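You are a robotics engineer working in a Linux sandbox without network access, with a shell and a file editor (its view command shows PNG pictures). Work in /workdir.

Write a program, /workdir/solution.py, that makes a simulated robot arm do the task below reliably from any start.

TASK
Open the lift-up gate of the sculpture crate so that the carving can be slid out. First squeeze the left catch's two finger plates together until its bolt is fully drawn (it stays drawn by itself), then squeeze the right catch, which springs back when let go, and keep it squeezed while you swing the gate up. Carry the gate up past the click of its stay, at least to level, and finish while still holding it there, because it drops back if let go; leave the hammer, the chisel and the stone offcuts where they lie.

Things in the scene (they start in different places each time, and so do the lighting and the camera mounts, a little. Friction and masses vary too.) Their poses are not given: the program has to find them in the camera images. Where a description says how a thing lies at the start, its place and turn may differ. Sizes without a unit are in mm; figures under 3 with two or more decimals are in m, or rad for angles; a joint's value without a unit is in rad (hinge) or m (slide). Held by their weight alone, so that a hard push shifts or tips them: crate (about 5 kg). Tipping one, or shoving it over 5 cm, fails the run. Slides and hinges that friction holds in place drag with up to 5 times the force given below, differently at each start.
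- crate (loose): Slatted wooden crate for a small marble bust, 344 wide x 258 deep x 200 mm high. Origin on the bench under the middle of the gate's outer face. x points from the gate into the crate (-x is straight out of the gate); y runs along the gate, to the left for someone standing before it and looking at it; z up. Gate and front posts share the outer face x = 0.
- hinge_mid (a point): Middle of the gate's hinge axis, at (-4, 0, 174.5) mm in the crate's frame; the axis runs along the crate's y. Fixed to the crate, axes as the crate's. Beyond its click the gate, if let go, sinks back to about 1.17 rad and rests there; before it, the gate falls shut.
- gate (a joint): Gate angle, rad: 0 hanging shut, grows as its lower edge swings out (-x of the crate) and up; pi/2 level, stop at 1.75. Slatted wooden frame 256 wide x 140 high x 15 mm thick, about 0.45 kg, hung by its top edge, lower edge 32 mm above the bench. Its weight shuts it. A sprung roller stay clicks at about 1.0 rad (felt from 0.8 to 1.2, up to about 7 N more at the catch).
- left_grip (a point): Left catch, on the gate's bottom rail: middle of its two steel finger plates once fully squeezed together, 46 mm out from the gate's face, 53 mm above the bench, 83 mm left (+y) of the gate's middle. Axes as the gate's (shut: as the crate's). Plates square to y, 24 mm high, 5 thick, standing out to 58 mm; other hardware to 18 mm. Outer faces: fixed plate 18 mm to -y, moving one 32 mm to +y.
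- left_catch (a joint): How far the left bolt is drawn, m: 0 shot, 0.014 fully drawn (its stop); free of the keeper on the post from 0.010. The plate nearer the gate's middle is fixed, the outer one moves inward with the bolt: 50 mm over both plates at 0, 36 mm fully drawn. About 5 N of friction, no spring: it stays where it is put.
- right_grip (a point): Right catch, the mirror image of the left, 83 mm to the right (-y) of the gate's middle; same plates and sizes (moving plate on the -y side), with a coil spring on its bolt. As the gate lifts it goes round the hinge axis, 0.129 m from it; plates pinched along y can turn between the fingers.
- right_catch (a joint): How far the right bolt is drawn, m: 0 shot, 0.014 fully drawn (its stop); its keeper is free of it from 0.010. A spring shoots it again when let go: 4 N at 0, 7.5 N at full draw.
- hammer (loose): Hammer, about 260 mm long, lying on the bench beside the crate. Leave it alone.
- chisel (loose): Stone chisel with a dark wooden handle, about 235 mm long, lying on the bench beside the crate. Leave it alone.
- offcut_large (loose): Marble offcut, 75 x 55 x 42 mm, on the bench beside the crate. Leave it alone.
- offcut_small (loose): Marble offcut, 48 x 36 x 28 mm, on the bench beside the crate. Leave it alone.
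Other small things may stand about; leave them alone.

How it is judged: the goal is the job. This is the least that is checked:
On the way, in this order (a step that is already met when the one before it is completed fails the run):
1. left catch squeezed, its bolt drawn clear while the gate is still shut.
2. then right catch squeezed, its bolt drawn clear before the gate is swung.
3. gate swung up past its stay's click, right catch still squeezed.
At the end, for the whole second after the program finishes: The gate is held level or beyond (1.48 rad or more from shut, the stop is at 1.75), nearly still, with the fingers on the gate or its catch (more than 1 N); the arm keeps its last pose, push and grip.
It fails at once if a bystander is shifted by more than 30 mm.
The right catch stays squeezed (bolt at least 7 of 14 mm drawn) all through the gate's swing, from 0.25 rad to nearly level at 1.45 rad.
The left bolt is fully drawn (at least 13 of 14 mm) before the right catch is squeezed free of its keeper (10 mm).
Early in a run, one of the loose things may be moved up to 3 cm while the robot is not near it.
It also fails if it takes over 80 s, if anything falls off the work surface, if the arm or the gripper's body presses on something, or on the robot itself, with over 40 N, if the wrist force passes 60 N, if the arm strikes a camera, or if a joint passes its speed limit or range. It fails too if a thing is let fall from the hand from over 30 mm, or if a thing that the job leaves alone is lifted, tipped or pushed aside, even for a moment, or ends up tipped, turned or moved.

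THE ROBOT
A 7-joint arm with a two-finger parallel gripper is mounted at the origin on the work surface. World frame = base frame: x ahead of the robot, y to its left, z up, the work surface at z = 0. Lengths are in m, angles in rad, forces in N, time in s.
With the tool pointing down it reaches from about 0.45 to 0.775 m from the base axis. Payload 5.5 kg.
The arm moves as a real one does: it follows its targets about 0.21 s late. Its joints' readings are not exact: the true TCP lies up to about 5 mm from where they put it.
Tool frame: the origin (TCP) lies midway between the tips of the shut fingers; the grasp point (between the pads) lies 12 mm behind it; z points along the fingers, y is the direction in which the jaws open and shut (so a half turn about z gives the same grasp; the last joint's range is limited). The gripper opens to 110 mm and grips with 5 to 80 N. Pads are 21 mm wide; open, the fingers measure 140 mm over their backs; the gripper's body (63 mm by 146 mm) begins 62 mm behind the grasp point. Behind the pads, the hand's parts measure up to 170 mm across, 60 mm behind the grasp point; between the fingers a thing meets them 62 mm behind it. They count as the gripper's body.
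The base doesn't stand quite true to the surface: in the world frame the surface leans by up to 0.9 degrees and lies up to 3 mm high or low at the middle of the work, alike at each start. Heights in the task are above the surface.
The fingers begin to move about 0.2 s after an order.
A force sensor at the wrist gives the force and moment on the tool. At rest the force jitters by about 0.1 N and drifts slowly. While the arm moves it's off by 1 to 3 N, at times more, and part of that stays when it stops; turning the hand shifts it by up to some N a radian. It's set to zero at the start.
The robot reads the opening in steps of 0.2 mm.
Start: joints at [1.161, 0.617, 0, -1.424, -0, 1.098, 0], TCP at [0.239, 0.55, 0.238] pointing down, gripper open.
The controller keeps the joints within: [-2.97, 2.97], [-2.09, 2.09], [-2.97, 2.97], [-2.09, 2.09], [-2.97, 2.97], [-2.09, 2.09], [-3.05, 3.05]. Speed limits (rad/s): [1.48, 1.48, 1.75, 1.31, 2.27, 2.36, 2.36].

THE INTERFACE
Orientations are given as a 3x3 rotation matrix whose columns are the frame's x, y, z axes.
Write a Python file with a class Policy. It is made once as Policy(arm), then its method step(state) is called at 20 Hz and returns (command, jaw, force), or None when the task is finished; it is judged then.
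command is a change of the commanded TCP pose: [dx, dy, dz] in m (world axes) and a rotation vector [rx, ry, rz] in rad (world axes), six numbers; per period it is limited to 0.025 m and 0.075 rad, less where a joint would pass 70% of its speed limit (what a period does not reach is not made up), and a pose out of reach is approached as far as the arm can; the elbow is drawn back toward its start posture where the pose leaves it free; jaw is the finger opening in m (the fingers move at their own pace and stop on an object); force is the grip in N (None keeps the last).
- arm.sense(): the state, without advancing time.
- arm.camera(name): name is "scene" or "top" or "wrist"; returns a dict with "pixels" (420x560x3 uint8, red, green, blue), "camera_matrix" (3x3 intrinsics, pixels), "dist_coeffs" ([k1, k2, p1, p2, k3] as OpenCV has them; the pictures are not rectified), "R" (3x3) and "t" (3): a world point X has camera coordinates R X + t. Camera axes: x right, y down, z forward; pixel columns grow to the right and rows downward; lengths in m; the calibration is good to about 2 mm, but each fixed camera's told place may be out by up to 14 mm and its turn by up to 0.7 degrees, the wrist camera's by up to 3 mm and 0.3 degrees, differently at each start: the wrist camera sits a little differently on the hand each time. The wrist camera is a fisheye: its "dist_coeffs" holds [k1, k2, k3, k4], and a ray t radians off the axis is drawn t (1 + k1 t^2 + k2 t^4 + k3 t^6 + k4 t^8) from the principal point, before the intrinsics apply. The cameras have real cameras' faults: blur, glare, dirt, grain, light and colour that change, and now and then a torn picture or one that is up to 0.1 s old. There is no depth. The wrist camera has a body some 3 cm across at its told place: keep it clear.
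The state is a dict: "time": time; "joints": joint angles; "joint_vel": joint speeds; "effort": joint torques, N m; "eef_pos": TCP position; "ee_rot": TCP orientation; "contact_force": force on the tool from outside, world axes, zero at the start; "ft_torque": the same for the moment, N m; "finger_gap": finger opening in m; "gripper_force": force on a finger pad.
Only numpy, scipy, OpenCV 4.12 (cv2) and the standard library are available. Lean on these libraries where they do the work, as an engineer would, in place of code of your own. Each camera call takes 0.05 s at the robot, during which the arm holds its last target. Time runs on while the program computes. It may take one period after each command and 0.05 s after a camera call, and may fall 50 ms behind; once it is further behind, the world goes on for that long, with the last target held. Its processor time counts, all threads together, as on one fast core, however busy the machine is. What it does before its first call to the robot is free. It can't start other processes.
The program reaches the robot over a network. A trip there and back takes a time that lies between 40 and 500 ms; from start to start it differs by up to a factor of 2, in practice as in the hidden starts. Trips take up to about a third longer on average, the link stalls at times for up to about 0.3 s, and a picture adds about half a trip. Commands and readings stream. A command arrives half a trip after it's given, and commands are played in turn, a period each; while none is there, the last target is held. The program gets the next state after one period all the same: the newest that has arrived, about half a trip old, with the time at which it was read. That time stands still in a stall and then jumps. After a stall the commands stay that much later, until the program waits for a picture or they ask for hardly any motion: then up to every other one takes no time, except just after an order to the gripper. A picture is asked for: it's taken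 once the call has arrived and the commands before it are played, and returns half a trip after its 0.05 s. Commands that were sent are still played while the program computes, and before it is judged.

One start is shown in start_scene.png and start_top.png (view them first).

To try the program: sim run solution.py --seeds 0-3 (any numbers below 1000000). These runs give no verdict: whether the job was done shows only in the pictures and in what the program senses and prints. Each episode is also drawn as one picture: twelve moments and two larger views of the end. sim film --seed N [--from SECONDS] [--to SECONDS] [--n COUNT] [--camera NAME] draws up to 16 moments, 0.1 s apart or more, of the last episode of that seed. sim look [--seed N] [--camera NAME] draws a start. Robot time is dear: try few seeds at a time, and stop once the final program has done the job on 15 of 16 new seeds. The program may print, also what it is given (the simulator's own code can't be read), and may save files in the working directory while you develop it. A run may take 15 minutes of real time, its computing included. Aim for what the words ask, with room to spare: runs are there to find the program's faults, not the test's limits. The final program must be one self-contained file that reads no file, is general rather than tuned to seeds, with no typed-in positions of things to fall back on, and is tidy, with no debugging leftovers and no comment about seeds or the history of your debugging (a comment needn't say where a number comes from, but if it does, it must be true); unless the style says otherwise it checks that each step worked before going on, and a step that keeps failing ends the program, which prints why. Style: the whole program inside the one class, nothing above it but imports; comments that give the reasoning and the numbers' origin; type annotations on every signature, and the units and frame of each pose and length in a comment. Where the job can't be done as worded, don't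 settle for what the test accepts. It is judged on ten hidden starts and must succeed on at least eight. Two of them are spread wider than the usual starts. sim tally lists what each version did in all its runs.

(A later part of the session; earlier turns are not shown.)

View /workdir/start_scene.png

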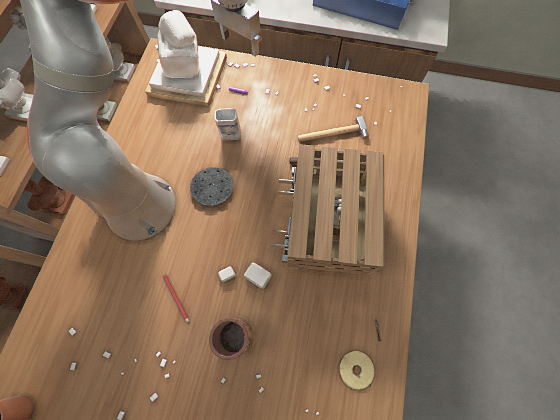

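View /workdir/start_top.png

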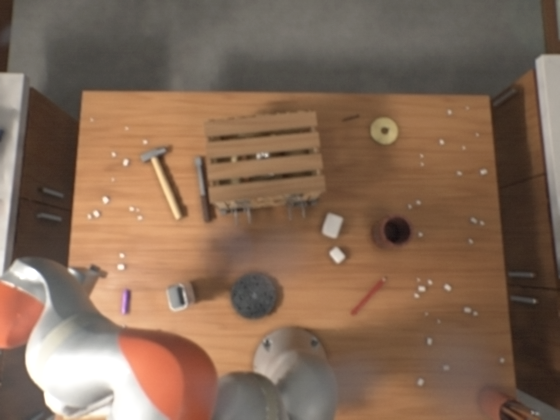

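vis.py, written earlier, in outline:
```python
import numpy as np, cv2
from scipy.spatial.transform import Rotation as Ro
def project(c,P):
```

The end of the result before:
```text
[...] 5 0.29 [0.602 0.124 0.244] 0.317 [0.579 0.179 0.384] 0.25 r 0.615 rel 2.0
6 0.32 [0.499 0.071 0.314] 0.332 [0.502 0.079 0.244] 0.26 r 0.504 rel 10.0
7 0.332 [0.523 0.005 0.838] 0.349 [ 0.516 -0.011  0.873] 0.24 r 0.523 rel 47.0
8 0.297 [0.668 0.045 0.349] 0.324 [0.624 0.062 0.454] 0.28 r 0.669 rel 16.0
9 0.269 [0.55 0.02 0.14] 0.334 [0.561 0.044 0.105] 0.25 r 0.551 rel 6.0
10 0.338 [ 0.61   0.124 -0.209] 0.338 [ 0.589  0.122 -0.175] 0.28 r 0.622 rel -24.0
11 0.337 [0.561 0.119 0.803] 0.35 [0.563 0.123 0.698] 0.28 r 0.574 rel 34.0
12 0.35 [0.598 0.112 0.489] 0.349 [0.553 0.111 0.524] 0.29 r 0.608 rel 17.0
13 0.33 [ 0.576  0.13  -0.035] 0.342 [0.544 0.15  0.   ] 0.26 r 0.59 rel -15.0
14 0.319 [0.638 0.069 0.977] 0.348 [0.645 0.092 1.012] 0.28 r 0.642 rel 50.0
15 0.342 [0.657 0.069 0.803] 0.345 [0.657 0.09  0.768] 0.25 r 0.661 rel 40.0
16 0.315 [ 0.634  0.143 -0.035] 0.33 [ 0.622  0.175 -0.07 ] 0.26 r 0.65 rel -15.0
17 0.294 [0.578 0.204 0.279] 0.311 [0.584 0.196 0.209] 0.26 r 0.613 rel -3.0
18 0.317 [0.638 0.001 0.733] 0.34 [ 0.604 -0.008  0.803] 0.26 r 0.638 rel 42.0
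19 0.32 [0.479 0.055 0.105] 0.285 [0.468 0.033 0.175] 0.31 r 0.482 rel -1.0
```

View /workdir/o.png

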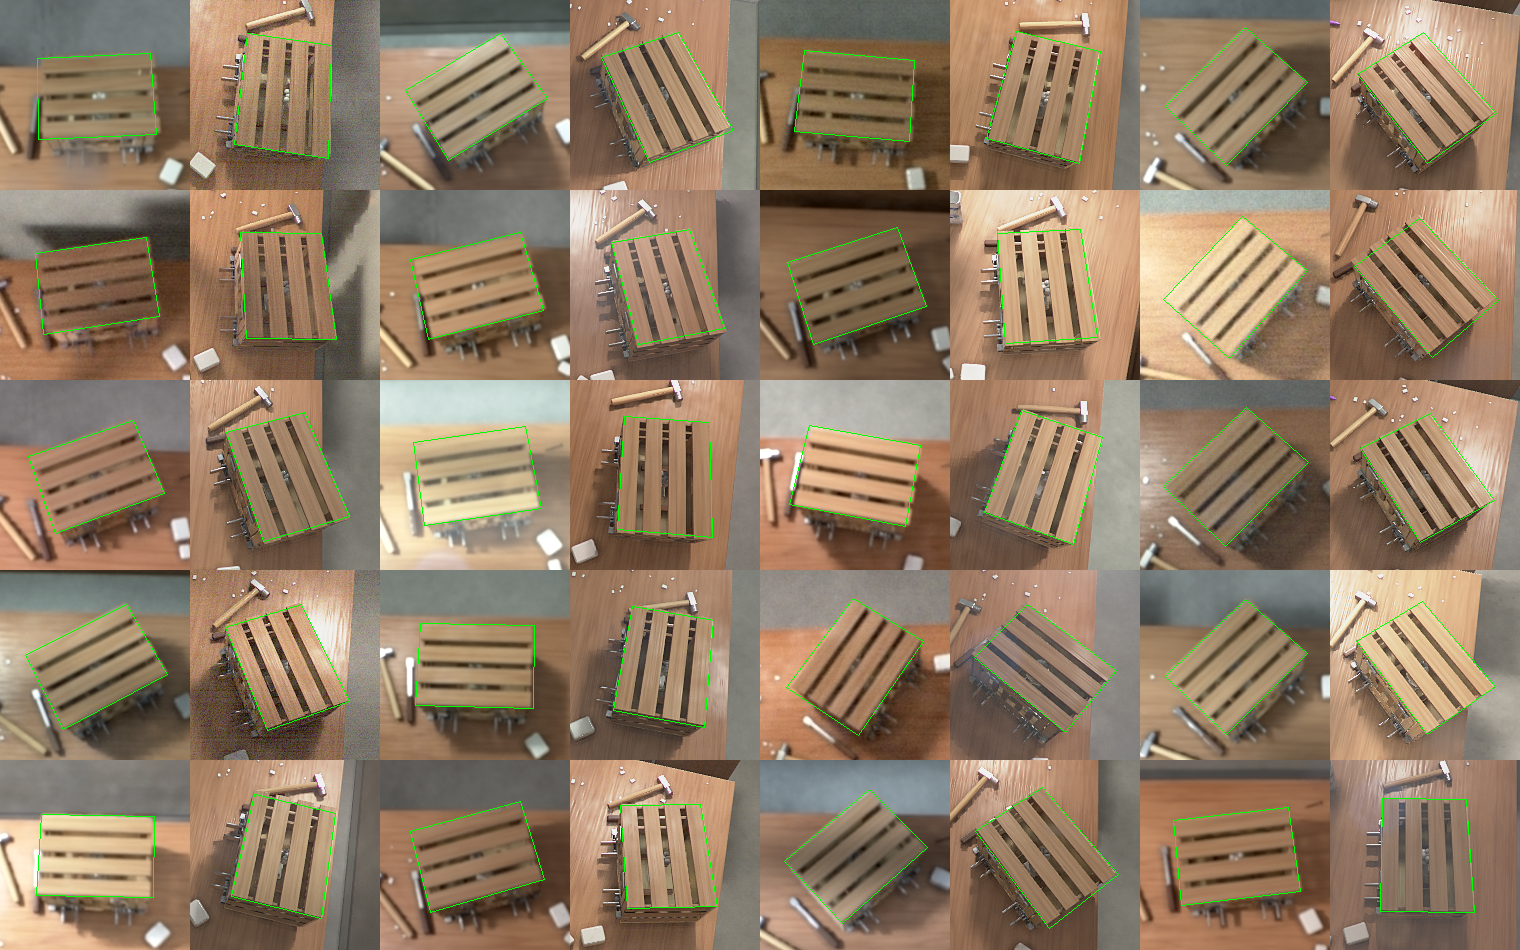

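```bash
cd /workdir; cat > probe2.py <<'E'
import numpy as np, pickle, cv2, time
from scipy.spatial.transform import Rotation as Ro
E
sed 1,2d vis.py >> probe2.py; cat >> probe2.py <<'E'
def tool(yaw,phi):
    c,s=np.cos(phi),np.sin(phi)
    return Ro.from_euler('z',yaw).as_matrix()@np.array([[s,0,c],[0,-1,0],[c,0,-s]])
class Policy:
    def __init__(s, arm):
        s.arm=arm; s.g=None; s.log=[]; s.pics=[]; s.jaw=.0
    def step(s, st):
        s.st=st
        if s.g is None:
            s.p=st['eef_pos'].copy(); s.R=st['ee_rot'].copy(); s.g=s.run()
        c=next(s.g,None)
        if c is None:
            pickle.dump((s.log,s.pics,s.fixed,s.c),open('/workdir/data/p2_%03d_%03d.pkl'%(s.c[0]*1000,s.c[2]*100),'wb')); return None
        s.log.append((st,s.p.copy(),s.R.copy(),s.jaw))
        return c,s.jaw,20
    def to(s,p,R):
        d=np.r_[p-s.p,Ro.from_matrix(R@s.R.T).as_rotvec()]; s.p=p; s.R=R; return d
    def go(s,b,T,pic=True):
        a=s.v;b=np.array(b);n=int(T*20);s.v=b
        for i in range(1,n+1):
            u=i/n;u=u*u*(3-2*u);v=a+(b-a)*u
            yield s.to(np.array([v[0]*np.cos(v[1]),v[0]*np.sin(v[1]),v[2]]),tool(v[3],v[4]))
        if not pic: return
        for i in range(8): yield np.zeros(6)
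        s.pics.append((s.arm.camera('wrist'),s.arm.sense()))
        s.st=s.pics[-1][1]
        print(round(s.st['time'],2),s.st['joints'].round(3),(s.st['eef_pos']-s.p).round(4),round(b[4],2),s.st['contact_force'].round(1))
    def at(s,x,y,z,phi):
        p=Ro.from_euler('z',s.c[2]).apply([x,y,z])+[s.c[0],s.c[1],0]
        while np.linalg.norm(p-.283*tool(s.c[2],phi)[:,2]-[0,0,.36])<.425 and phi<1.57: phi+=.01
        return [np.hypot(p[0],p[1]),np.arctan2(p[1],p[0]),p[2],s.c[2],phi]
    def run(s):
        h=np.pi/2
        s.fixed=[s.arm.camera(n) for n in ('top','scene')]
        r=[lid(c,np.array([.65,.1]),.5,np.radians(np.arange(-60,91,2.)),.00385) for c in s.fixed];print(r)
        s.c=(r[0][1]+r[1][1])/2
        s.v=np.array([.6,1.161,.2375,1.161+np.pi,h])
        yield from s.go([.6,1.1,.33,1.1+np.pi-.4,h],1.,False)
        yield from s.go(s.at(.04,0,.36,1.05),4.5)
        v,c=lid(s.pics[-1][0],s.c[:2]+.129*np.array([np.cos(s.c[2]),np.sin(s.c[2])]),.25,s.c[2]+np.radians(np.arange(-10,10.1,1.)),.00385);print(v,c)
        if np.linalg.norm(c-s.c)<.08: s.c=c
        yield from s.go(s.at(-.03,0,.26,1.4),1.5)
        yield from s.go(s.at(-.07,0,.24,1.35),.8,False)
        yield from s.go(s.at(-.07,0,.16,1.35),1.)
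        yield from s.go(s.at(-.07,0,.10,1.35),1.)
        s.jaw=.09
        yield from s.go(s.at(-.06,.09,.11,1.35),1.)
        yield from s.go(s.at(-.06,-.09,.11,1.35),1.5)
E
sim run probe2.py --seeds 21; sim run probe2.py --seeds 9;  sim run probe2.py --seeds 12; sim run probe2.py --seeds 13; ls data
```

```text
seed 21: ran (18.54 s, 0.25 s of it while the program computed)
  peaks (forces smoothed over 0.04 s; joint_speed as a share of its limit): {'wrist_N': 0.94, 'joint_speed': 0.48}
  printed:
    [(0.32533448934555054, array([0.49349001, 0.0603229 , 0.10471976])), (0.2873723804950714, array([0.48321058, 0.04762886, 0.10471976]))]
    6.92 [ 0.764  0.09  -0.691 -1.947  0.115  0.606  3.048] [ 0.      0.0003 -0.    ] 1.05 [-0.3  0.2 -0.1]
    0.3430728614330292 [0.48143176 0.04697921 0.12217305]
    9.12 [ 0.683  0.238 -0.67  -1.999  0.227  0.795  2.911] [0.0001 0.0002 0.    ] 1.4 [-0.2  0.1 -0.1]
    11.6 [ 0.558  0.435 -0.554 -2.062  0.339  0.732  2.809] [0.     0.0002 0.0001] 1.57 [-0.1  0.3  0.2]
    13.28 [ 0.426  0.548 -0.398 -2.083  0.38   0.578  2.777] [0.     0.0002 0.    ] 1.57 [-0.3 -0.1  0.2]
    14.98 [ 0.655  0.546 -0.421 -2.049  0.381  0.6    2.993] [ 0.      0.0001 -0.    ] 1.55 [-0.4 -0.1 -0. ]
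    17.17 [ 0.172  0.534 -0.352 -2.05   0.35   0.573  2.593] [ 0.      0.0003 -0.    ] 1.53 [-0.   0.1  0.1]
seed 21 drawn, picture: /workdir/pics/film_6_21.png
1 run
seed 9: ran (19.61 s, 0.28 s of it while the program computed)
  peaks (forces smoothed over 0.04 s; joint_speed as a share of its limit): {'wrist_N': 0.95, 'joint_speed': 0.41}
  printed:
    [(0.3399170935153961, array([0.53850209, 0.01644517, 0.83775804])), (0.3499999940395355, array([0.52505142, 0.01301416, 0.83775804]))]
    7.28 [ 0.027  0.249 -0.186 -1.741  0.6    0.938  1.848] [ 0.  0. -0.] 1.05 [-1.1  0.1 -0.4]
    0.34708371758461 [0.52467541 0.0160607  0.82030475]
    9.62 [ 0.006  0.335 -0.114 -1.812  0.221  0.904  2.093] [ 0. -0.  0.] 1.4 [-1.   0.3 -0.1]
    12.23 [-0.163  0.444 -0.025 -1.985  0.342  0.621  1.866] [ 0.     -0.      0.0001] 1.35 [-0.9 -0.1 -0.4]
    14.05 [-0.219  0.57   0.043 -2.003  0.361  0.476  1.824] [ 0. -0.  0.] 1.35 [-1.  -0.  -0.4]
    15.87 [ 0.198  0.503 -0.141 -2.066  0.125  0.58   2.291] [ 0.0001 -0.0001 -0.    ] 1.57 [-0.7  0.1 -0.1]
    18.19 [-0.313  0.675  0.072 -1.751  0.256  0.627  1.861] [-0.  0. -0.] 1.35 [-1.2  0.3 -0.1]
seed 9 drawn, picture: /workdir/pics/film_7_9.png
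1 run
seed 12: ran (18.27 s, 0.1 s of it while the program computed)
  peaks (forces smoothed over 0.04 s; joint_speed as a share of its limit): {'wrist_N': 0.94, 'joint_speed': 0.64}
  printed:
    [(0.34698644280433655, array([ 0.60146418,  0.12419574, -0.17453293])), (0.3288244307041168, array([ 0.60325005,  0.11215267, -0.17453293]))]
    6.74 [ 1.07   0.651 -1.219 -1.586  0.67   0.833  3.046] [-0.001   0.0029 -0.0006] 1.05 [ 0.2 -0.2  0.3]
    0.34896349906921387 [ 0.60302566  0.12196572 -0.17453293]
    8.92 [ 0.961  0.731 -1.083 -1.6    0.702  1.064  3.034] [-0.0009  0.0029 -0.0005] 1.4 [-0.2 -0.   0.3]
    11.39 [ 1.006  0.775 -0.982 -1.831  0.836  0.765  2.942] [-0.001   0.0029 -0.0005] 1.35 [-0.3 -0.2  0.2]
    13.06 [ 0.919  0.842 -0.844 -1.848  0.914  0.641  2.885] [-0.001   0.0029 -0.0005] 1.35 [-0.   0.3  0.2]
    14.72 [ 1.097  1.003 -1.012 -1.672  1.003  0.832  3.034] [-0.001   0.0028 -0.0006] 1.35 [0.  0.1 0.2]
    16.9 [ 0.687  0.73  -0.742 -1.92   0.831  0.57   2.738] [-0.0011  0.0029 -0.0007] 1.35 [0.  0.  0.5]
seed 12 drawn, picture: /workdir/pics/film_8_12.png
1 run
seed 13: ran (18.23 s, 0.12 s of it while the program computed)
  peaks (forces smoothed over 0.04 s; joint_speed as a share of its limit): {'wrist_N': 0.93, 'joint_speed': 0.26}
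  printed:
    [(0.3435288369655609, array([0.56225519, 0.14371694, 0.76794487])), (0.3484710454940796, array([0.5500852 , 0.12955022, 0.80285146]))]
    6.7 [ 0.281  0.296 -0.181 -1.68   0.515  0.812  2.183] [-0.  0. -0.] 1.05 [ 1.1 -0.3 -0.1]
    0.3499999940395355 [0.54379937 0.14387336 0.76794487]
    8.97 [ 0.274  0.382 -0.116 -1.746  0.181  0.882  2.437] [0.     0.     0.0001] 1.4 [ 1.  -0.3  0.2]
    11.43 [ 0.131  0.461 -0.019 -1.956  0.268  0.564  2.274] [ 0.     -0.      0.0001] 1.35 [ 1.1 -0.2  0.2]
    13.07 [ 0.09   0.584  0.032 -1.975  0.286  0.423  2.237] [ 0.     -0.      0.0001] 1.35 [ 1.  -0.4  0.6]
    14.71 [ 0.352  0.517 -0.039 -2.05   0.225  0.43   2.495] [ 0.0001 -0.0001 -0.    ] 1.4 [ 1.5 -0.3 -0.6]
    16.87 [-0.062  0.665  0.068 -1.771  0.213  0.559  2.189] [-0.      0.0001 -0.    ] 1.35 [1.3 0.1 0. ]
seed 13 drawn, picture: /workdir/pics/film_9_13.png
1 run
p1.pkl
p2_481_012.pkl
p2_524_082.pkl
p2_543_076.pkl
p2_603_-17.pkl
start0.pkl
start1.pkl
start2.pkl
start3.pkl
```

```bash
cd /workdir; python3 -c "
import pickle,cv2,numpy as np,glob
rows=[]
for f in sorted(glob.glob('data/p2*')):
  log,pics,_,c=pickle.load(open(f,'rb'))
  rows.append(np.vstack([cv2.resize(p[0]['pixels'][130:310,130:430,::-1],None,fx=1.6,fy=1.6,interpolation=cv2.INTER_CUBIC) for p in pics]))
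cv2.imwrite('o.png',np.hstack(rows))
"
```

View /workdir/o.png

View /workdir/pics/film_6_21.png

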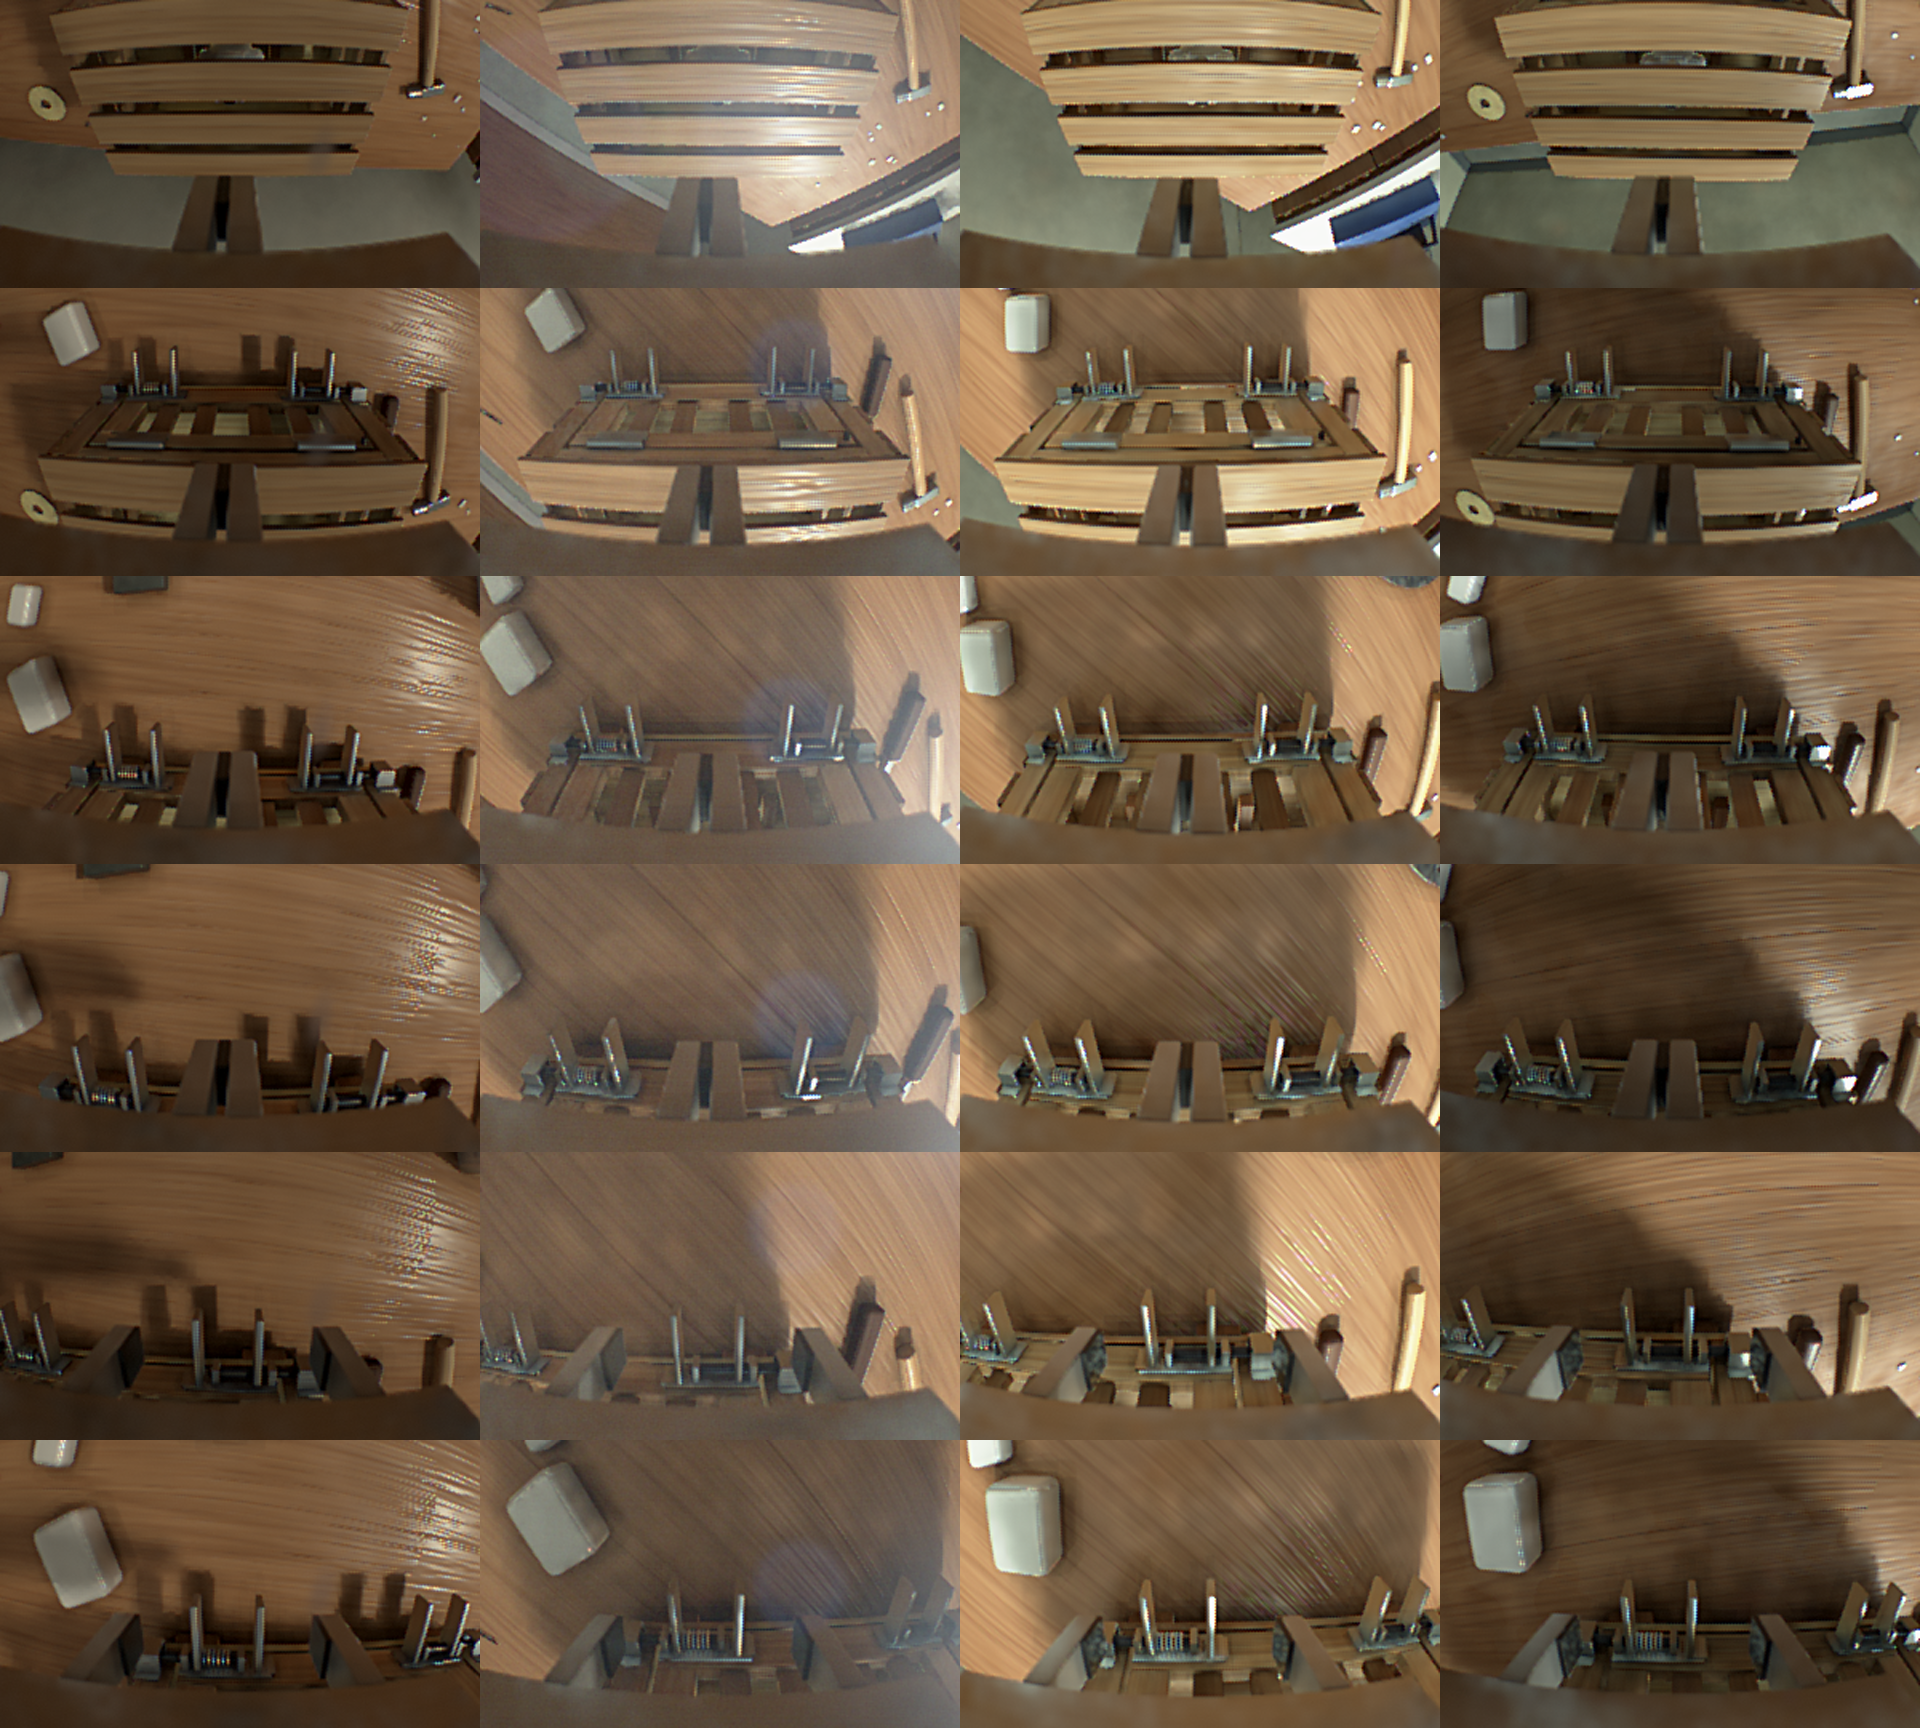

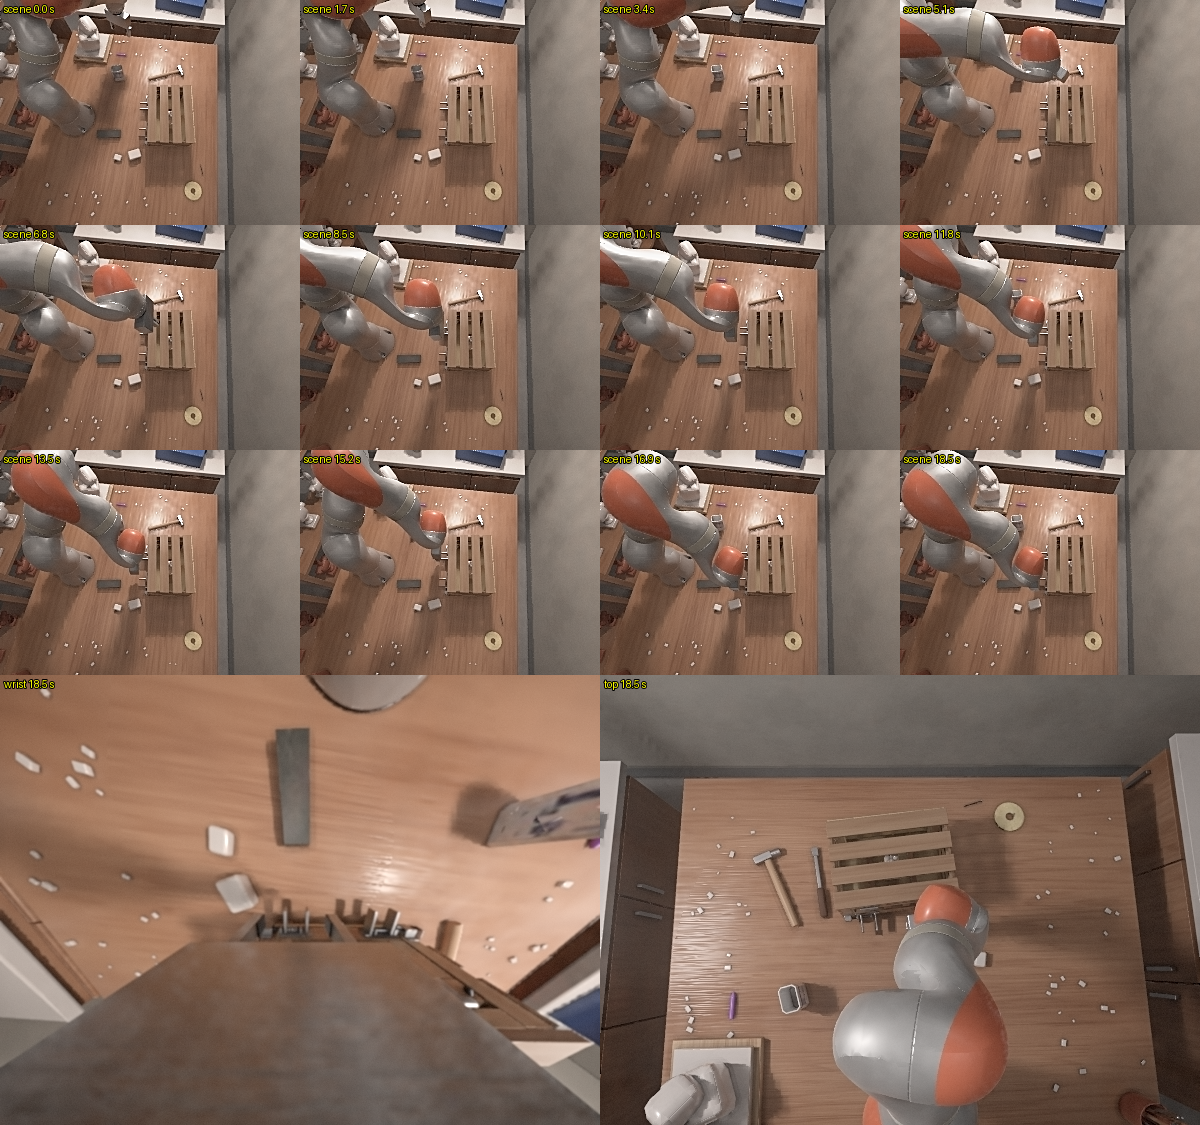

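```bash
cd /workdir; cat > t2.py <<'E'
from vis import *
import pickle,glob
cols=[]
for f in sorted(glob.glob('data/p2*')):
  log,pics,_,c=pickle.load(open(f,'rb'))
  R=Ro.from_euler('z',c[2]).as_matrix()
  Y,X=np.meshgrid(np.arange(.16,-.16,-.0007),np.arange(.02,-.09,-.0007))
  P=np.dstack([X,Y,0*X+.065])@R.T+[c[0],c[1],0]
  rows=[]
  for k in (1,2,3):
    cam=pics[k][0]
    im=cv2.remap(cam['pixels'],project(cam,P),None,cv2.INTER_CUBIC)
    L=np.log(im.astype(np.float32)+8)
    f1=L[...,2]-.6*L[...,0]; f1=np.clip((f1-np.median(f1))*200+80,0,255).astype(np.uint8)
    a=np.clip(im[...,::-1]*(110/im.mean()),0,255).astype(np.uint8)
    for y in (-.1125,-.0675,.0675,.1125): cv2.circle(a,(int((.16-y)/.0007),int(.078/.0007)),1,(0,255,0),-1)
    rows+=[a,cv2.cvtColor(f1,cv2.COLOR_GRAY2BGR)]
  cols.append(np.vstack(rows))
cv2.imwrite('o.png',np.hstack(cols))
E
python3 t2.py
```

View /workdir/o.png

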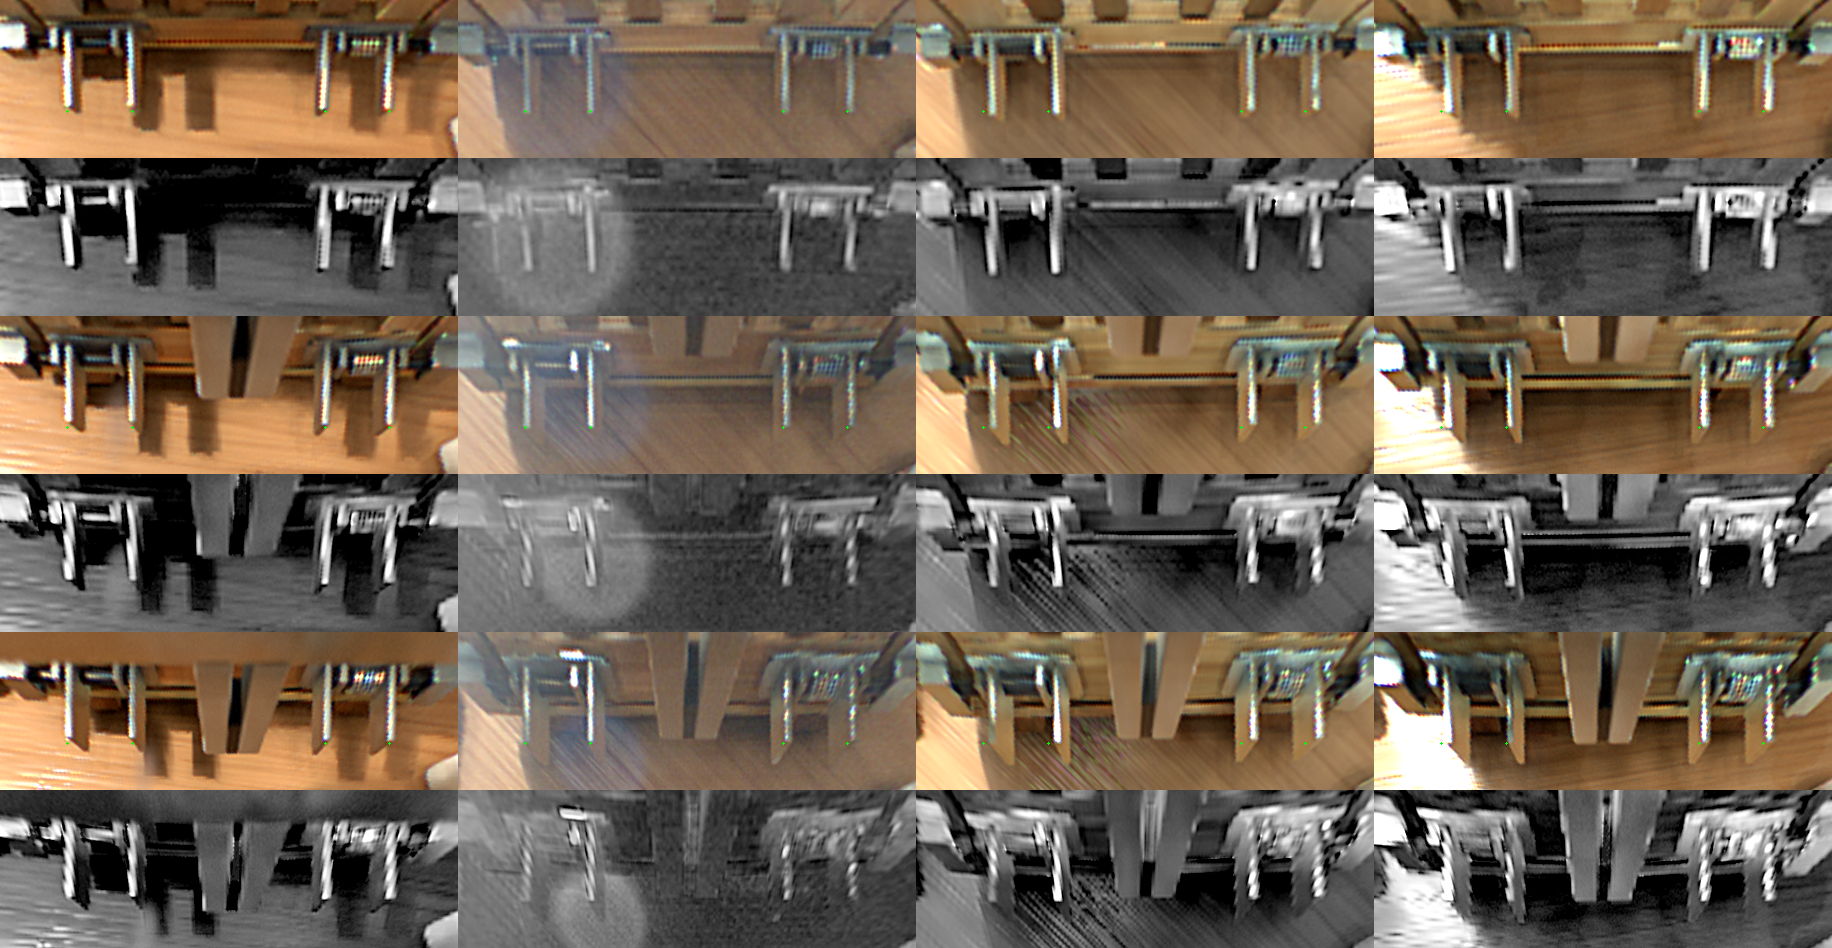

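```bash
cd /workdir; cat > solution.py <<'E'
from collections.abc import Generator
from typing import Any

import cv2
import numpy as np
from scipy.optimize import minimize
from scipy.spatial.transform import Rotation


class Policy:
    """Draws the crate's left catch, then lifts the gate by its squeezed right catch."""

    Steps = Generator[np.ndarray, None, Any]
    DT = 0.05

    LID_HEIGHT = 0.200
    LID_MIDDLE = 0.129
    SLAT_PITCH = 0.0693
    HINGE = np.array([-0.004, 0.0, 0.1745])
    GRIP = np.array([-0.047, 0.083, 0.053])
    PLATE_Y = np.array([-0.1125, -0.0675, 0.0675, 0.1125])
    PLATE_TIP = -0.058
    PLATE_TOP = 0.065
    SPAN_SHOT = 0.050
    SPAN_DRAWN = 0.036
    HOVER = 0.100
    GATE_GOAL = 1.63

    PAD_DEPTH = 0.012
    SHOULDER = np.array([0.0, 0.0, 0.36])
    WRIST_TO_PADS = 0.271
    MIN_REACH = 0.420
    GRIP_PITCH = 1.33
    JAW_CLEAR = 0.076
    GRIP_FORCE = 40.0

    def __init__(self, arm: Any) -> None:
        self.arm = arm
        self.state: dict[str, Any] = {}
        self.job = self._job()
        self.jaw = 0.0
        self.grip_force = self.GRIP_FORCE
        self.crate = np.zeros(4)
        self.aim = np.zeros(5)
        self.tcp = np.zeros(3)
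        self.rot = np.eye(3)
        self.force_zero = np.zeros(3)

    def step(self, state: dict[str, Any]) -> tuple[np.ndarray, float, float] | None:
        self.state = state
        try:
            return next(self.job), self.jaw, self.grip_force
        except StopIteration:
            print("Done: the gate is held above level by its squeezed right catch.")
        except RuntimeError as reason:
            print(f"Stopped: {reason}.")
        return None

    # ---- The job ----

    def _job(self) -> Steps:
        self._find_crate()
        yield from self._fly_to_crate()
        yield from self._find_plates()
        yield from self._draw_catch(1)
        yield from self._let_go(1)
        yield from self._draw_catch(-1)
        yield from self._swing_gate()

    def _find_crate(self) -> None:
        for _ in range(3):
            fits = [self._fit_lid(self.arm.camera(name), np.array([0.65, 0.1]), 0.5,
                                  np.radians(np.arange(-60, 91, 2))) for name in ("top", "scene")]
            found = [pose for pose in fits if pose is not None]
            if len(found) == 2 and self._agree(found[0], found[1], 0.06, 0.12):
                self.crate = np.mean(found, axis=0)
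                return
        if not found:
            raise RuntimeError("neither fixed camera shows the crate's lid")
        self.crate = found[0]

    def _fly_to_crate(self) -> Steps:
        self.tcp, self.rot = self.state["eef_pos"].copy(), self.state["ee_rot"].copy()
        heading = np.arctan2(self.rot[1, 0], self.rot[0, 0]) % (2 * np.pi)
        self.aim = np.r_[self.tcp - self.PAD_DEPTH * self.rot[:, 2], heading, np.pi / 2]
        yield from self._move(self.aim + [0, 0, 0.10, 0, 0], 1.0)
        yield from self._move(self._aim_at([0.04, 0, 0.37], 1.10), 5.0)
        for shift in (0.0, 0.03, -0.03):
            if shift:
                yield from self._move(self._aim_at([0.04, shift, 0.37], 1.10), 0.8)
            yield from self._settle()
            middle = self._to_world(self.crate, np.array([self.LID_MIDDLE, 0, 0]))[:2]
            pose = self._fit_lid(self.arm.camera("wrist"), middle, 0.26,
                                 self.crate[3] + np.radians(np.arange(-14, 15)))
            if pose is not None and self._agree(pose, self.crate, 0.065, 0.25):
                self.crate = pose
                return
        raise RuntimeError("the wrist camera does not show the lid where it should be")

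    def _find_plates(self) -> Steps:
        fits: list[np.ndarray] = []
        views = ([-0.04, 0, 0.25], [-0.055, 0, 0.18], [-0.055, 0.02, 0.21],
                 [-0.055, -0.02, 0.21], [-0.055, 0, 0.16])
        for view in views:
            yield from self._move(self._aim_at(view, 1.38), 1.0 if fits else 1.6)
            yield from self._settle()
            pose = self._fit_plates(self.arm.camera("wrist"))
            if pose is None:
                continue
            self.crate = pose
            for other in fits:
                if self._agree(pose, other, 0.004, 0.02):
                    self.crate = (pose + other) / 2
                    return
            fits.append(pose)
        raise RuntimeError("no two wrist pictures agree on where the finger plates are")

    def _draw_catch(self, side: int) -> Steps:
        name = "left" if side > 0 else "right"
        travel = self.SPAN_SHOT - self.SPAN_DRAWN
        middle = self.GRIP * [1, side, 1] + [0, side * travel / 2, 0]
        self.jaw = self.JAW_CLEAR
        yield from self._move(self._aim_at([*middle[:2], self.HOVER], self.GRIP_PITCH), 2.0)
        yield from self._settle()
        yield from self._zero_force()
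        yield from self._move(self._aim_at(middle, self.GRIP_PITCH), 2.0, 12.0)
        self.jaw = self.SPAN_SHOT + 0.008
        yield from self._settle()
        yield from self._zero_force()
        yield from self._squeeze(side)
        if abs(self.state["finger_gap"] - self.SPAN_DRAWN) > 0.001:
            raise RuntimeError(f"the {name} catch is not drawn")

    def _squeeze(self, side: int) -> Steps:
        along = self._axes()[:, 1]
        for _ in range(240):
            push = self._force()[1]
            closing = self.DT * 0.004 * np.clip(1.5 - abs(push) / 4, 0, 1)
            self.jaw -= closing
            follow = closing / 2 if self.SPAN_DRAWN < self.jaw < self.SPAN_SHOT else 0.0
            shift = self._give_way(push, 1.0) - side * follow
            yield self._command(self.aim + np.r_[shift * along, 0, 0])
            if self.jaw < self.SPAN_DRAWN - 0.003:
                break
        self.jaw = 0.025
        for _ in range(25):
            shift = self._give_way(self._force()[1], 1.0)
            yield self._command(self.aim + np.r_[shift * along, 0, 0])

    def _let_go(self, side: int) -> Steps:
        self.jaw = self.JAW_CLEAR
        for _ in range(60):
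            yield np.zeros(6)
            if self.state["finger_gap"] > self.JAW_CLEAR - 0.005:
                break
        else:
            raise RuntimeError("the fingers do not open")
        yield from self._move(self.aim + [0, 0, self.HOVER - self.GRIP[2], 0, 0], 1.0)

    def _swing_gate(self) -> Steps:
        axes = self._axes()
        start = (self.aim[:3] - self.crate[:3]) @ axes
        arm = (start - self.HINGE) * [1, 0, 1]
        pitch = self._reachable_pitch(self.aim)
        yielded = np.zeros(3)
        count = round(10.0 / self.DT)
        for i in range(1, count + 21):
            share = self._ease(min(i / count, 1.0))
            spoke = Rotation.from_euler("y", share * self.GATE_GOAL).apply(arm)
            radial = spoke / np.linalg.norm(spoke)
            force = self._force()
            yielded += radial * self._give_way(force @ radial, 3.0)
            yielded[1] += self._give_way(force[1], 3.0)
            point = self._to_world(self.crate, start - arm + spoke + yielded)
            yield self._command(np.r_[point, self.aim[3], pitch + 0.6 * share])
            if abs(self.state["finger_gap"] - self.SPAN_DRAWN) > 0.003:
                raise RuntimeError("the right catch slipped from the fingers")
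            if np.linalg.norm(force) > 35:
                raise RuntimeError("the gate is blocked")

    # ---- Motion ----

    def _command(self, aim: np.ndarray) -> np.ndarray:
        self.aim = aim
        rot = self._tool_rotation(aim[3], self._reachable_pitch(aim))
        tcp = aim[:3] + self.PAD_DEPTH * rot[:, 2]
        change = np.r_[tcp - self.tcp, Rotation.from_matrix(rot @ self.rot.T).as_rotvec()]
        self.tcp, self.rot = tcp, rot
        return change

    def _move(self, goal: np.ndarray, duration: float, force_limit: float = np.inf) -> Steps:
        start, count = self.aim, round(duration / self.DT)
        for i in range(1, count + 1):
            if np.linalg.norm(self._force()) > force_limit:
                return False
            yield self._command(start + (goal - start) * self._ease(i / count))
        return True

    def _settle(self) -> Steps:
        for i in range(60):
            before = self.state["time"]
            yield np.zeros(6)
            if i >= 8 and self.state["time"] > before and np.abs(self.state["joint_vel"]).max() < 0.01:
                break
        self.tcp, self.rot = self.state["eef_pos"].copy(), self.state["ee_rot"].copy()

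    def _zero_force(self) -> Steps:
        readings = []
        for _ in range(4):
            yield np.zeros(6)
            readings.append(self.state["contact_force"])
        self.force_zero = np.mean(readings, axis=0)

    def _force(self) -> np.ndarray:
        return (self.state["contact_force"] - self.force_zero) @ self._axes()

    def _give_way(self, force: float, dead_band: float) -> float:
        excess = force - np.clip(force, -dead_band, dead_band)
        return self.DT * float(np.clip(1e-4 * excess, -0.003, 0.003))

    def _reachable_pitch(self, aim: np.ndarray) -> float:
        pitches = np.arange(aim[4], max(aim[4], 2.1) + 0.002, 0.001)
        fingers = np.c_[np.outer(np.cos(pitches), [np.cos(aim[3]), np.sin(aim[3])]), -np.sin(pitches)]
        reach = np.linalg.norm(aim[:3] - self.WRIST_TO_PADS * fingers - self.SHOULDER, axis=1)
        return float(pitches[np.argmax(np.minimum(reach, self.MIN_REACH))])

    def _aim_at(self, point: Any, pitch: float) -> np.ndarray:
        return np.r_[self._to_world(self.crate, np.asarray(point)), self.crate[3], pitch]

    def _axes(self) -> np.ndarray:
        return Rotation.from_euler("z", self.crate[3]).as_matrix()

    @staticmethod
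    def _tool_rotation(heading: float, pitch: float) -> np.ndarray:
        return Rotation.from_euler("ZYX", [heading, pitch - np.pi / 2, np.pi]).as_matrix()

    @staticmethod
    def _ease(share: float) -> float:
        return share * share * (3 - 2 * share)

    @staticmethod
    def _to_world(crate: np.ndarray, points: np.ndarray) -> np.ndarray:
        return points @ Rotation.from_euler("z", crate[3]).as_matrix().T + crate[:3]

    @staticmethod
    def _agree(a: np.ndarray, b: np.ndarray, distance: float, angle: float) -> bool:
        return bool(np.linalg.norm(a[:3] - b[:3]) < distance and abs(a[3] - b[3]) < angle)

    # ---- Vision ----

    @staticmethod
    def _sample(view: dict[str, Any], image: np.ndarray, points: np.ndarray) -> np.ndarray:
        model = cv2.fisheye if len(view["dist_coeffs"]) == 4 else cv2
        pixels = model.projectPoints(points.reshape(-1, 1, 3), cv2.Rodrigues(view["R"])[0], view["t"],
                                     view["camera_matrix"], view["dist_coeffs"])[0]
        grid = pixels.reshape(len(points), -1, 2).astype(np.float32)
        values = cv2.remap(image, grid, None, cv2.INTER_LINEAR, borderMode=cv2.BORDER_REPLICATE)
        return values.reshape(points.shape[:-1])

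    def _fit_lid(self, view: dict[str, Any], centre: np.ndarray, radius: float,
                 yaws: np.ndarray) -> np.ndarray | None:
        slat, beside = 18, 5
        cell = self.SLAT_PITCH / slat
        half = int(radius / cell)
        ticks = np.arange(-half, half + 1) * cell
        x, y = np.meshgrid(centre[0] + ticks, centre[1] + ticks)
        red = np.log(cv2.GaussianBlur(view["pixels"][..., 0].astype(np.float32), (0, 0), 0.8) + 10)
        plan = self._sample(view, red, np.dstack([x, y, np.full_like(x, self.LID_HEIGHT)]))
        best, pose = 0.12, None
        for yaw in yaws:
            turned = cv2.warpAffine(plan, cv2.getRotationMatrix2D((half, half), np.degrees(yaw), 1),
                                    plan.shape, borderMode=cv2.BORDER_REPLICATE)
            dark = np.minimum(np.roll(turned, beside, 1), np.roll(turned, -beside, 1)) - turned
            gap = cv2.blur(np.clip(dark, 0, 0.35), (3, round(0.32 / cell)))
            gaps = np.cbrt(gap * np.roll(gap, slat, 1) * np.roll(gap, -slat, 1))
            _, score, _, (column, row) = cv2.minMaxLoc(gaps)
            if score > best:
                origin = np.array([ticks[column] - self.LID_MIDDLE, ticks[row], 0])
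                best, pose = score, np.r_[self._to_world(np.r_[centre, 0, yaw], origin), yaw]
        return pose

    def _fit_plates(self, view: dict[str, Any]) -> np.ndarray | None:
        colour = np.log(cv2.GaussianBlur(view["pixels"].astype(np.float32), (0, 0), 0.7) + 8)
        steel = colour[..., 2] - 0.6 * colour[..., 0]
        along = np.arange(-0.015, 0.016, 0.002)
        y, across, x = np.meshgrid(self.PLATE_Y, [-0.0055, 0, 0.0055], self.PLATE_TIP + along, indexing="ij")
        probes = np.stack([x, y + across, np.full_like(x, self.PLATE_TOP)], axis=-1)

        def evidence(points: np.ndarray) -> np.ndarray:
            values = self._sample(view, steel, points)
            ridge = np.tanh((values[:, :, 1] - (values[:, :, 0] + values[:, :, 2]) / 2) / 0.25)
            return ridge[..., along > 0].mean(-1) - 0.7 * np.abs(ridge[..., along < 0].mean(-1))

        def cost(pose: np.ndarray) -> float:
            return -float(evidence(self._to_world(pose, probes)[None]).mean())

        dx, dy = np.meshgrid(np.arange(-0.032, 0.033, 0.004), np.arange(-0.04, 0.041, 0.002))
        shifts = np.c_[dx.ravel(), dy.ravel(), np.zeros(dx.size)] @ self._axes().T
        scores = evidence(self._to_world(self.crate, probes) + shifts[:, None, None, None]).mean(-1)
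        pose = self.crate + np.r_[shifts[scores.argmax()], 0]
        for size in (1.0, 0.5):
            simplex = pose + size * np.vstack([np.zeros(4), np.diag([0.003, 0.003, 0.004, 0.02])])
            pose = minimize(cost, pose, method="Nelder-Mead",
                            options={"initial_simplex": simplex, "xatol": 1e-4, "fatol": 1e-3}).x
        plates = np.sort(evidence(self._to_world(pose, probes)[None])[0])
        self.dbg = plates
        return pose if plates[1] > 0.15 and abs(pose[2]) < 0.015 else None
E
cat > t3.py <<'E'
import pickle,glob,time,numpy as np
from solution import Policy
np.set_printoptions(precision=2,suppress=True)
P=Policy(None)
rng=np.random.default_rng(0)
print(P._tool_rotation(.3,1.2)); from probe2 import tool; print(tool(.3,1.2))
for f in sorted(glob.glob('data/p2*')):
  log,pics,_,c=pickle.load(open(f,'rb'))
  c=np.r_[c[:2],0,c[2]]
  for k in (1,2,3):
    for tr in range(3):
      P.crate=c+(tr>0)*rng.uniform(-1,1,4)*[.02,.02,.006,.04]
      t=time.process_time();p=P._fit_plates(pics[k][0]);t=time.process_time()-t
      print(f,k,None if p is None else (p-c)*1000,P.dbg,round(t,2))
E
python3 t3.py
```

```text
[[ 0.89  0.3   0.35]
 [ 0.28 -0.96  0.11]
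 [ 0.36  0.   -0.93]]
[[ 0.89  0.3   0.35]
 [ 0.28 -0.96  0.11]
 [ 0.36  0.   -0.93]]
data/p2_481_012.pkl 1 [ 3.38  0.46 -6.2   2.15] [0.85 0.88 0.94 0.96] 0.39
data/p2_481_012.pkl 1 [ 3.61  0.2  -6.22  0.4 ] [0.86 0.87 0.94 0.97] 0.13
data/p2_481_012.pkl 1 [ 4.09  0.02 -6.85 -1.61] [0.85 0.87 0.94 0.98] 0.15
data/p2_481_012.pkl 2 [ 1.8   1.67 -0.75  2.03] [0.67 0.88 0.92 0.94] 0.11
data/p2_481_012.pkl 2 [ 2.81  1.28 -0.95 -7.06] [0.69 0.88 0.92 0.94] 0.1
data/p2_481_012.pkl 2 [ 2.54  1.4  -0.83 -4.36] [0.68 0.87 0.92 0.93] 0.12
data/p2_481_012.pkl 3 [ 3.24  1.15 -0.73  6.95] [0.78 0.86 0.98 0.98] 0.16
data/p2_481_012.pkl 3 [ 1.73  0.73 -0.25 -5.57] [0.83 0.83 0.87 0.99] 0.18
data/p2_481_012.pkl 3 [ 3.22  1.23 -0.67  5.85] [0.78 0.86 0.97 0.98] 0.12
data/p2_524_082.pkl 1 [ 0.29 -0.31 -0.82  4.6 ] [0.71 0.8  0.82 0.82] 0.19
data/p2_524_082.pkl 1 [ 0.29 -0.29 -0.76  4.32] [0.7  0.8  0.82 0.82] 0.1
data/p2_524_082.pkl 1 [ 0.26 -0.27 -0.87  4.6 ] [0.7  0.8  0.82 0.82] 0.12
data/p2_524_082.pkl 2 [ 0.83 -1.53  2.37 -0.6 ] [0.65 0.78 0.83 0.86] 0.11
data/p2_524_082.pkl 2 [ 0.71 -1.86  2.43 -3.66] [0.65 0.77 0.83 0.88] 0.11
data/p2_524_082.pkl 2 [ 0.69 -1.79  2.4  -3.04] [0.65 0.77 0.83 0.88] 0.11
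data/p2_524_082.pkl 3 [ 0.91 -0.66  2.15  7.5 ] [0.57 0.75 0.79 0.93] 0.12
data/p2_524_082.pkl 3 None [-0.08  0.03  0.15  0.91] 0.1
data/p2_524_082.pkl 3 [ 0.91 -0.67  2.12  7.78] [0.57 0.75 0.79 0.93] 0.1
data/p2_543_076.pkl 1 [ 1.92 -4.46  2.39 22.82] [0.9  0.93 0.97 0.99] 0.12
data/p2_543_076.pkl 1 [ 1.99 -4.45  2.31 22.29] [0.9  0.93 0.97 0.99] 0.11
data/p2_543_076.pkl 1 [ 1.97 -4.54  2.39 21.56] [0.9  0.93 0.97 0.99] 0.11
data/p2_543_076.pkl 2 [ 3.42 -4.57  2.09 11.41] [0.87 0.94 0.96 0.97] 0.12
data/p2_543_076.pkl 2 [ 3.42 -4.54  2.09 11.03] [0.87 0.94 0.95 0.97] 0.12
data/p2_543_076.pkl 2 [ 3.45 -4.54  2.06 11.12] [0.87 0.94 0.96 0.97] 0.1
data/p2_543_076.pkl 3 [ 4.2  -6.11  3.12  4.15] [0.81 0.88 0.94 0.98] 0.08
data/p2_543_076.pkl 3 [ 4.35 -6.04  3.03  5.44] [0.8  0.87 0.95 0.97] 0.08
data/p2_543_076.pkl 3 [ 3.65 -6.37  2.83  8.1 ] [0.75 0.92 0.93 0.98] 0.09
data/p2_603_-17.pkl 1 [-1.26 -3.02 -0.65  2.47] [0.85 0.87 0.9  0.92] 0.08
data/p2_603_-17.pkl 1 [-1.23 -2.87 -0.7   4.04] [0.84 0.86 0.9  0.92] 0.08
data/p2_603_-17.pkl 1 [  1.95  -5.12   1.45 -40.26] [0.7  0.78 0.86 0.91] 0.11
data/p2_603_-17.pkl 2 [ -1.    -4.32   1.16 -21.34] [0.75 0.9  0.94 1.  ] 0.09
data/p2_603_-17.pkl 2 [ -1.42  -4.68   2.02 -22.  ] [0.75 0.91 0.94 1.  ] 0.08
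data/p2_603_-17.pkl 2 [ -1.27  -4.58   1.75 -21.9 ] [0.75 0.92 0.92 1.  ] 0.09
data/p2_603_-17.pkl 3 [-1.24 -3.35  0.91  5.6 ] [0.74 0.98 0.98 0.99] 0.09
data/p2_603_-17.pkl 3 [-1.3  -3.38  0.91  5.39] [0.74 0.98 0.99 0.99] 0.09
data/p2_603_-17.pkl 3 [-1.22 -3.36  0.86  6.56] [0.74 0.98 0.98 0.99] 0.11
```

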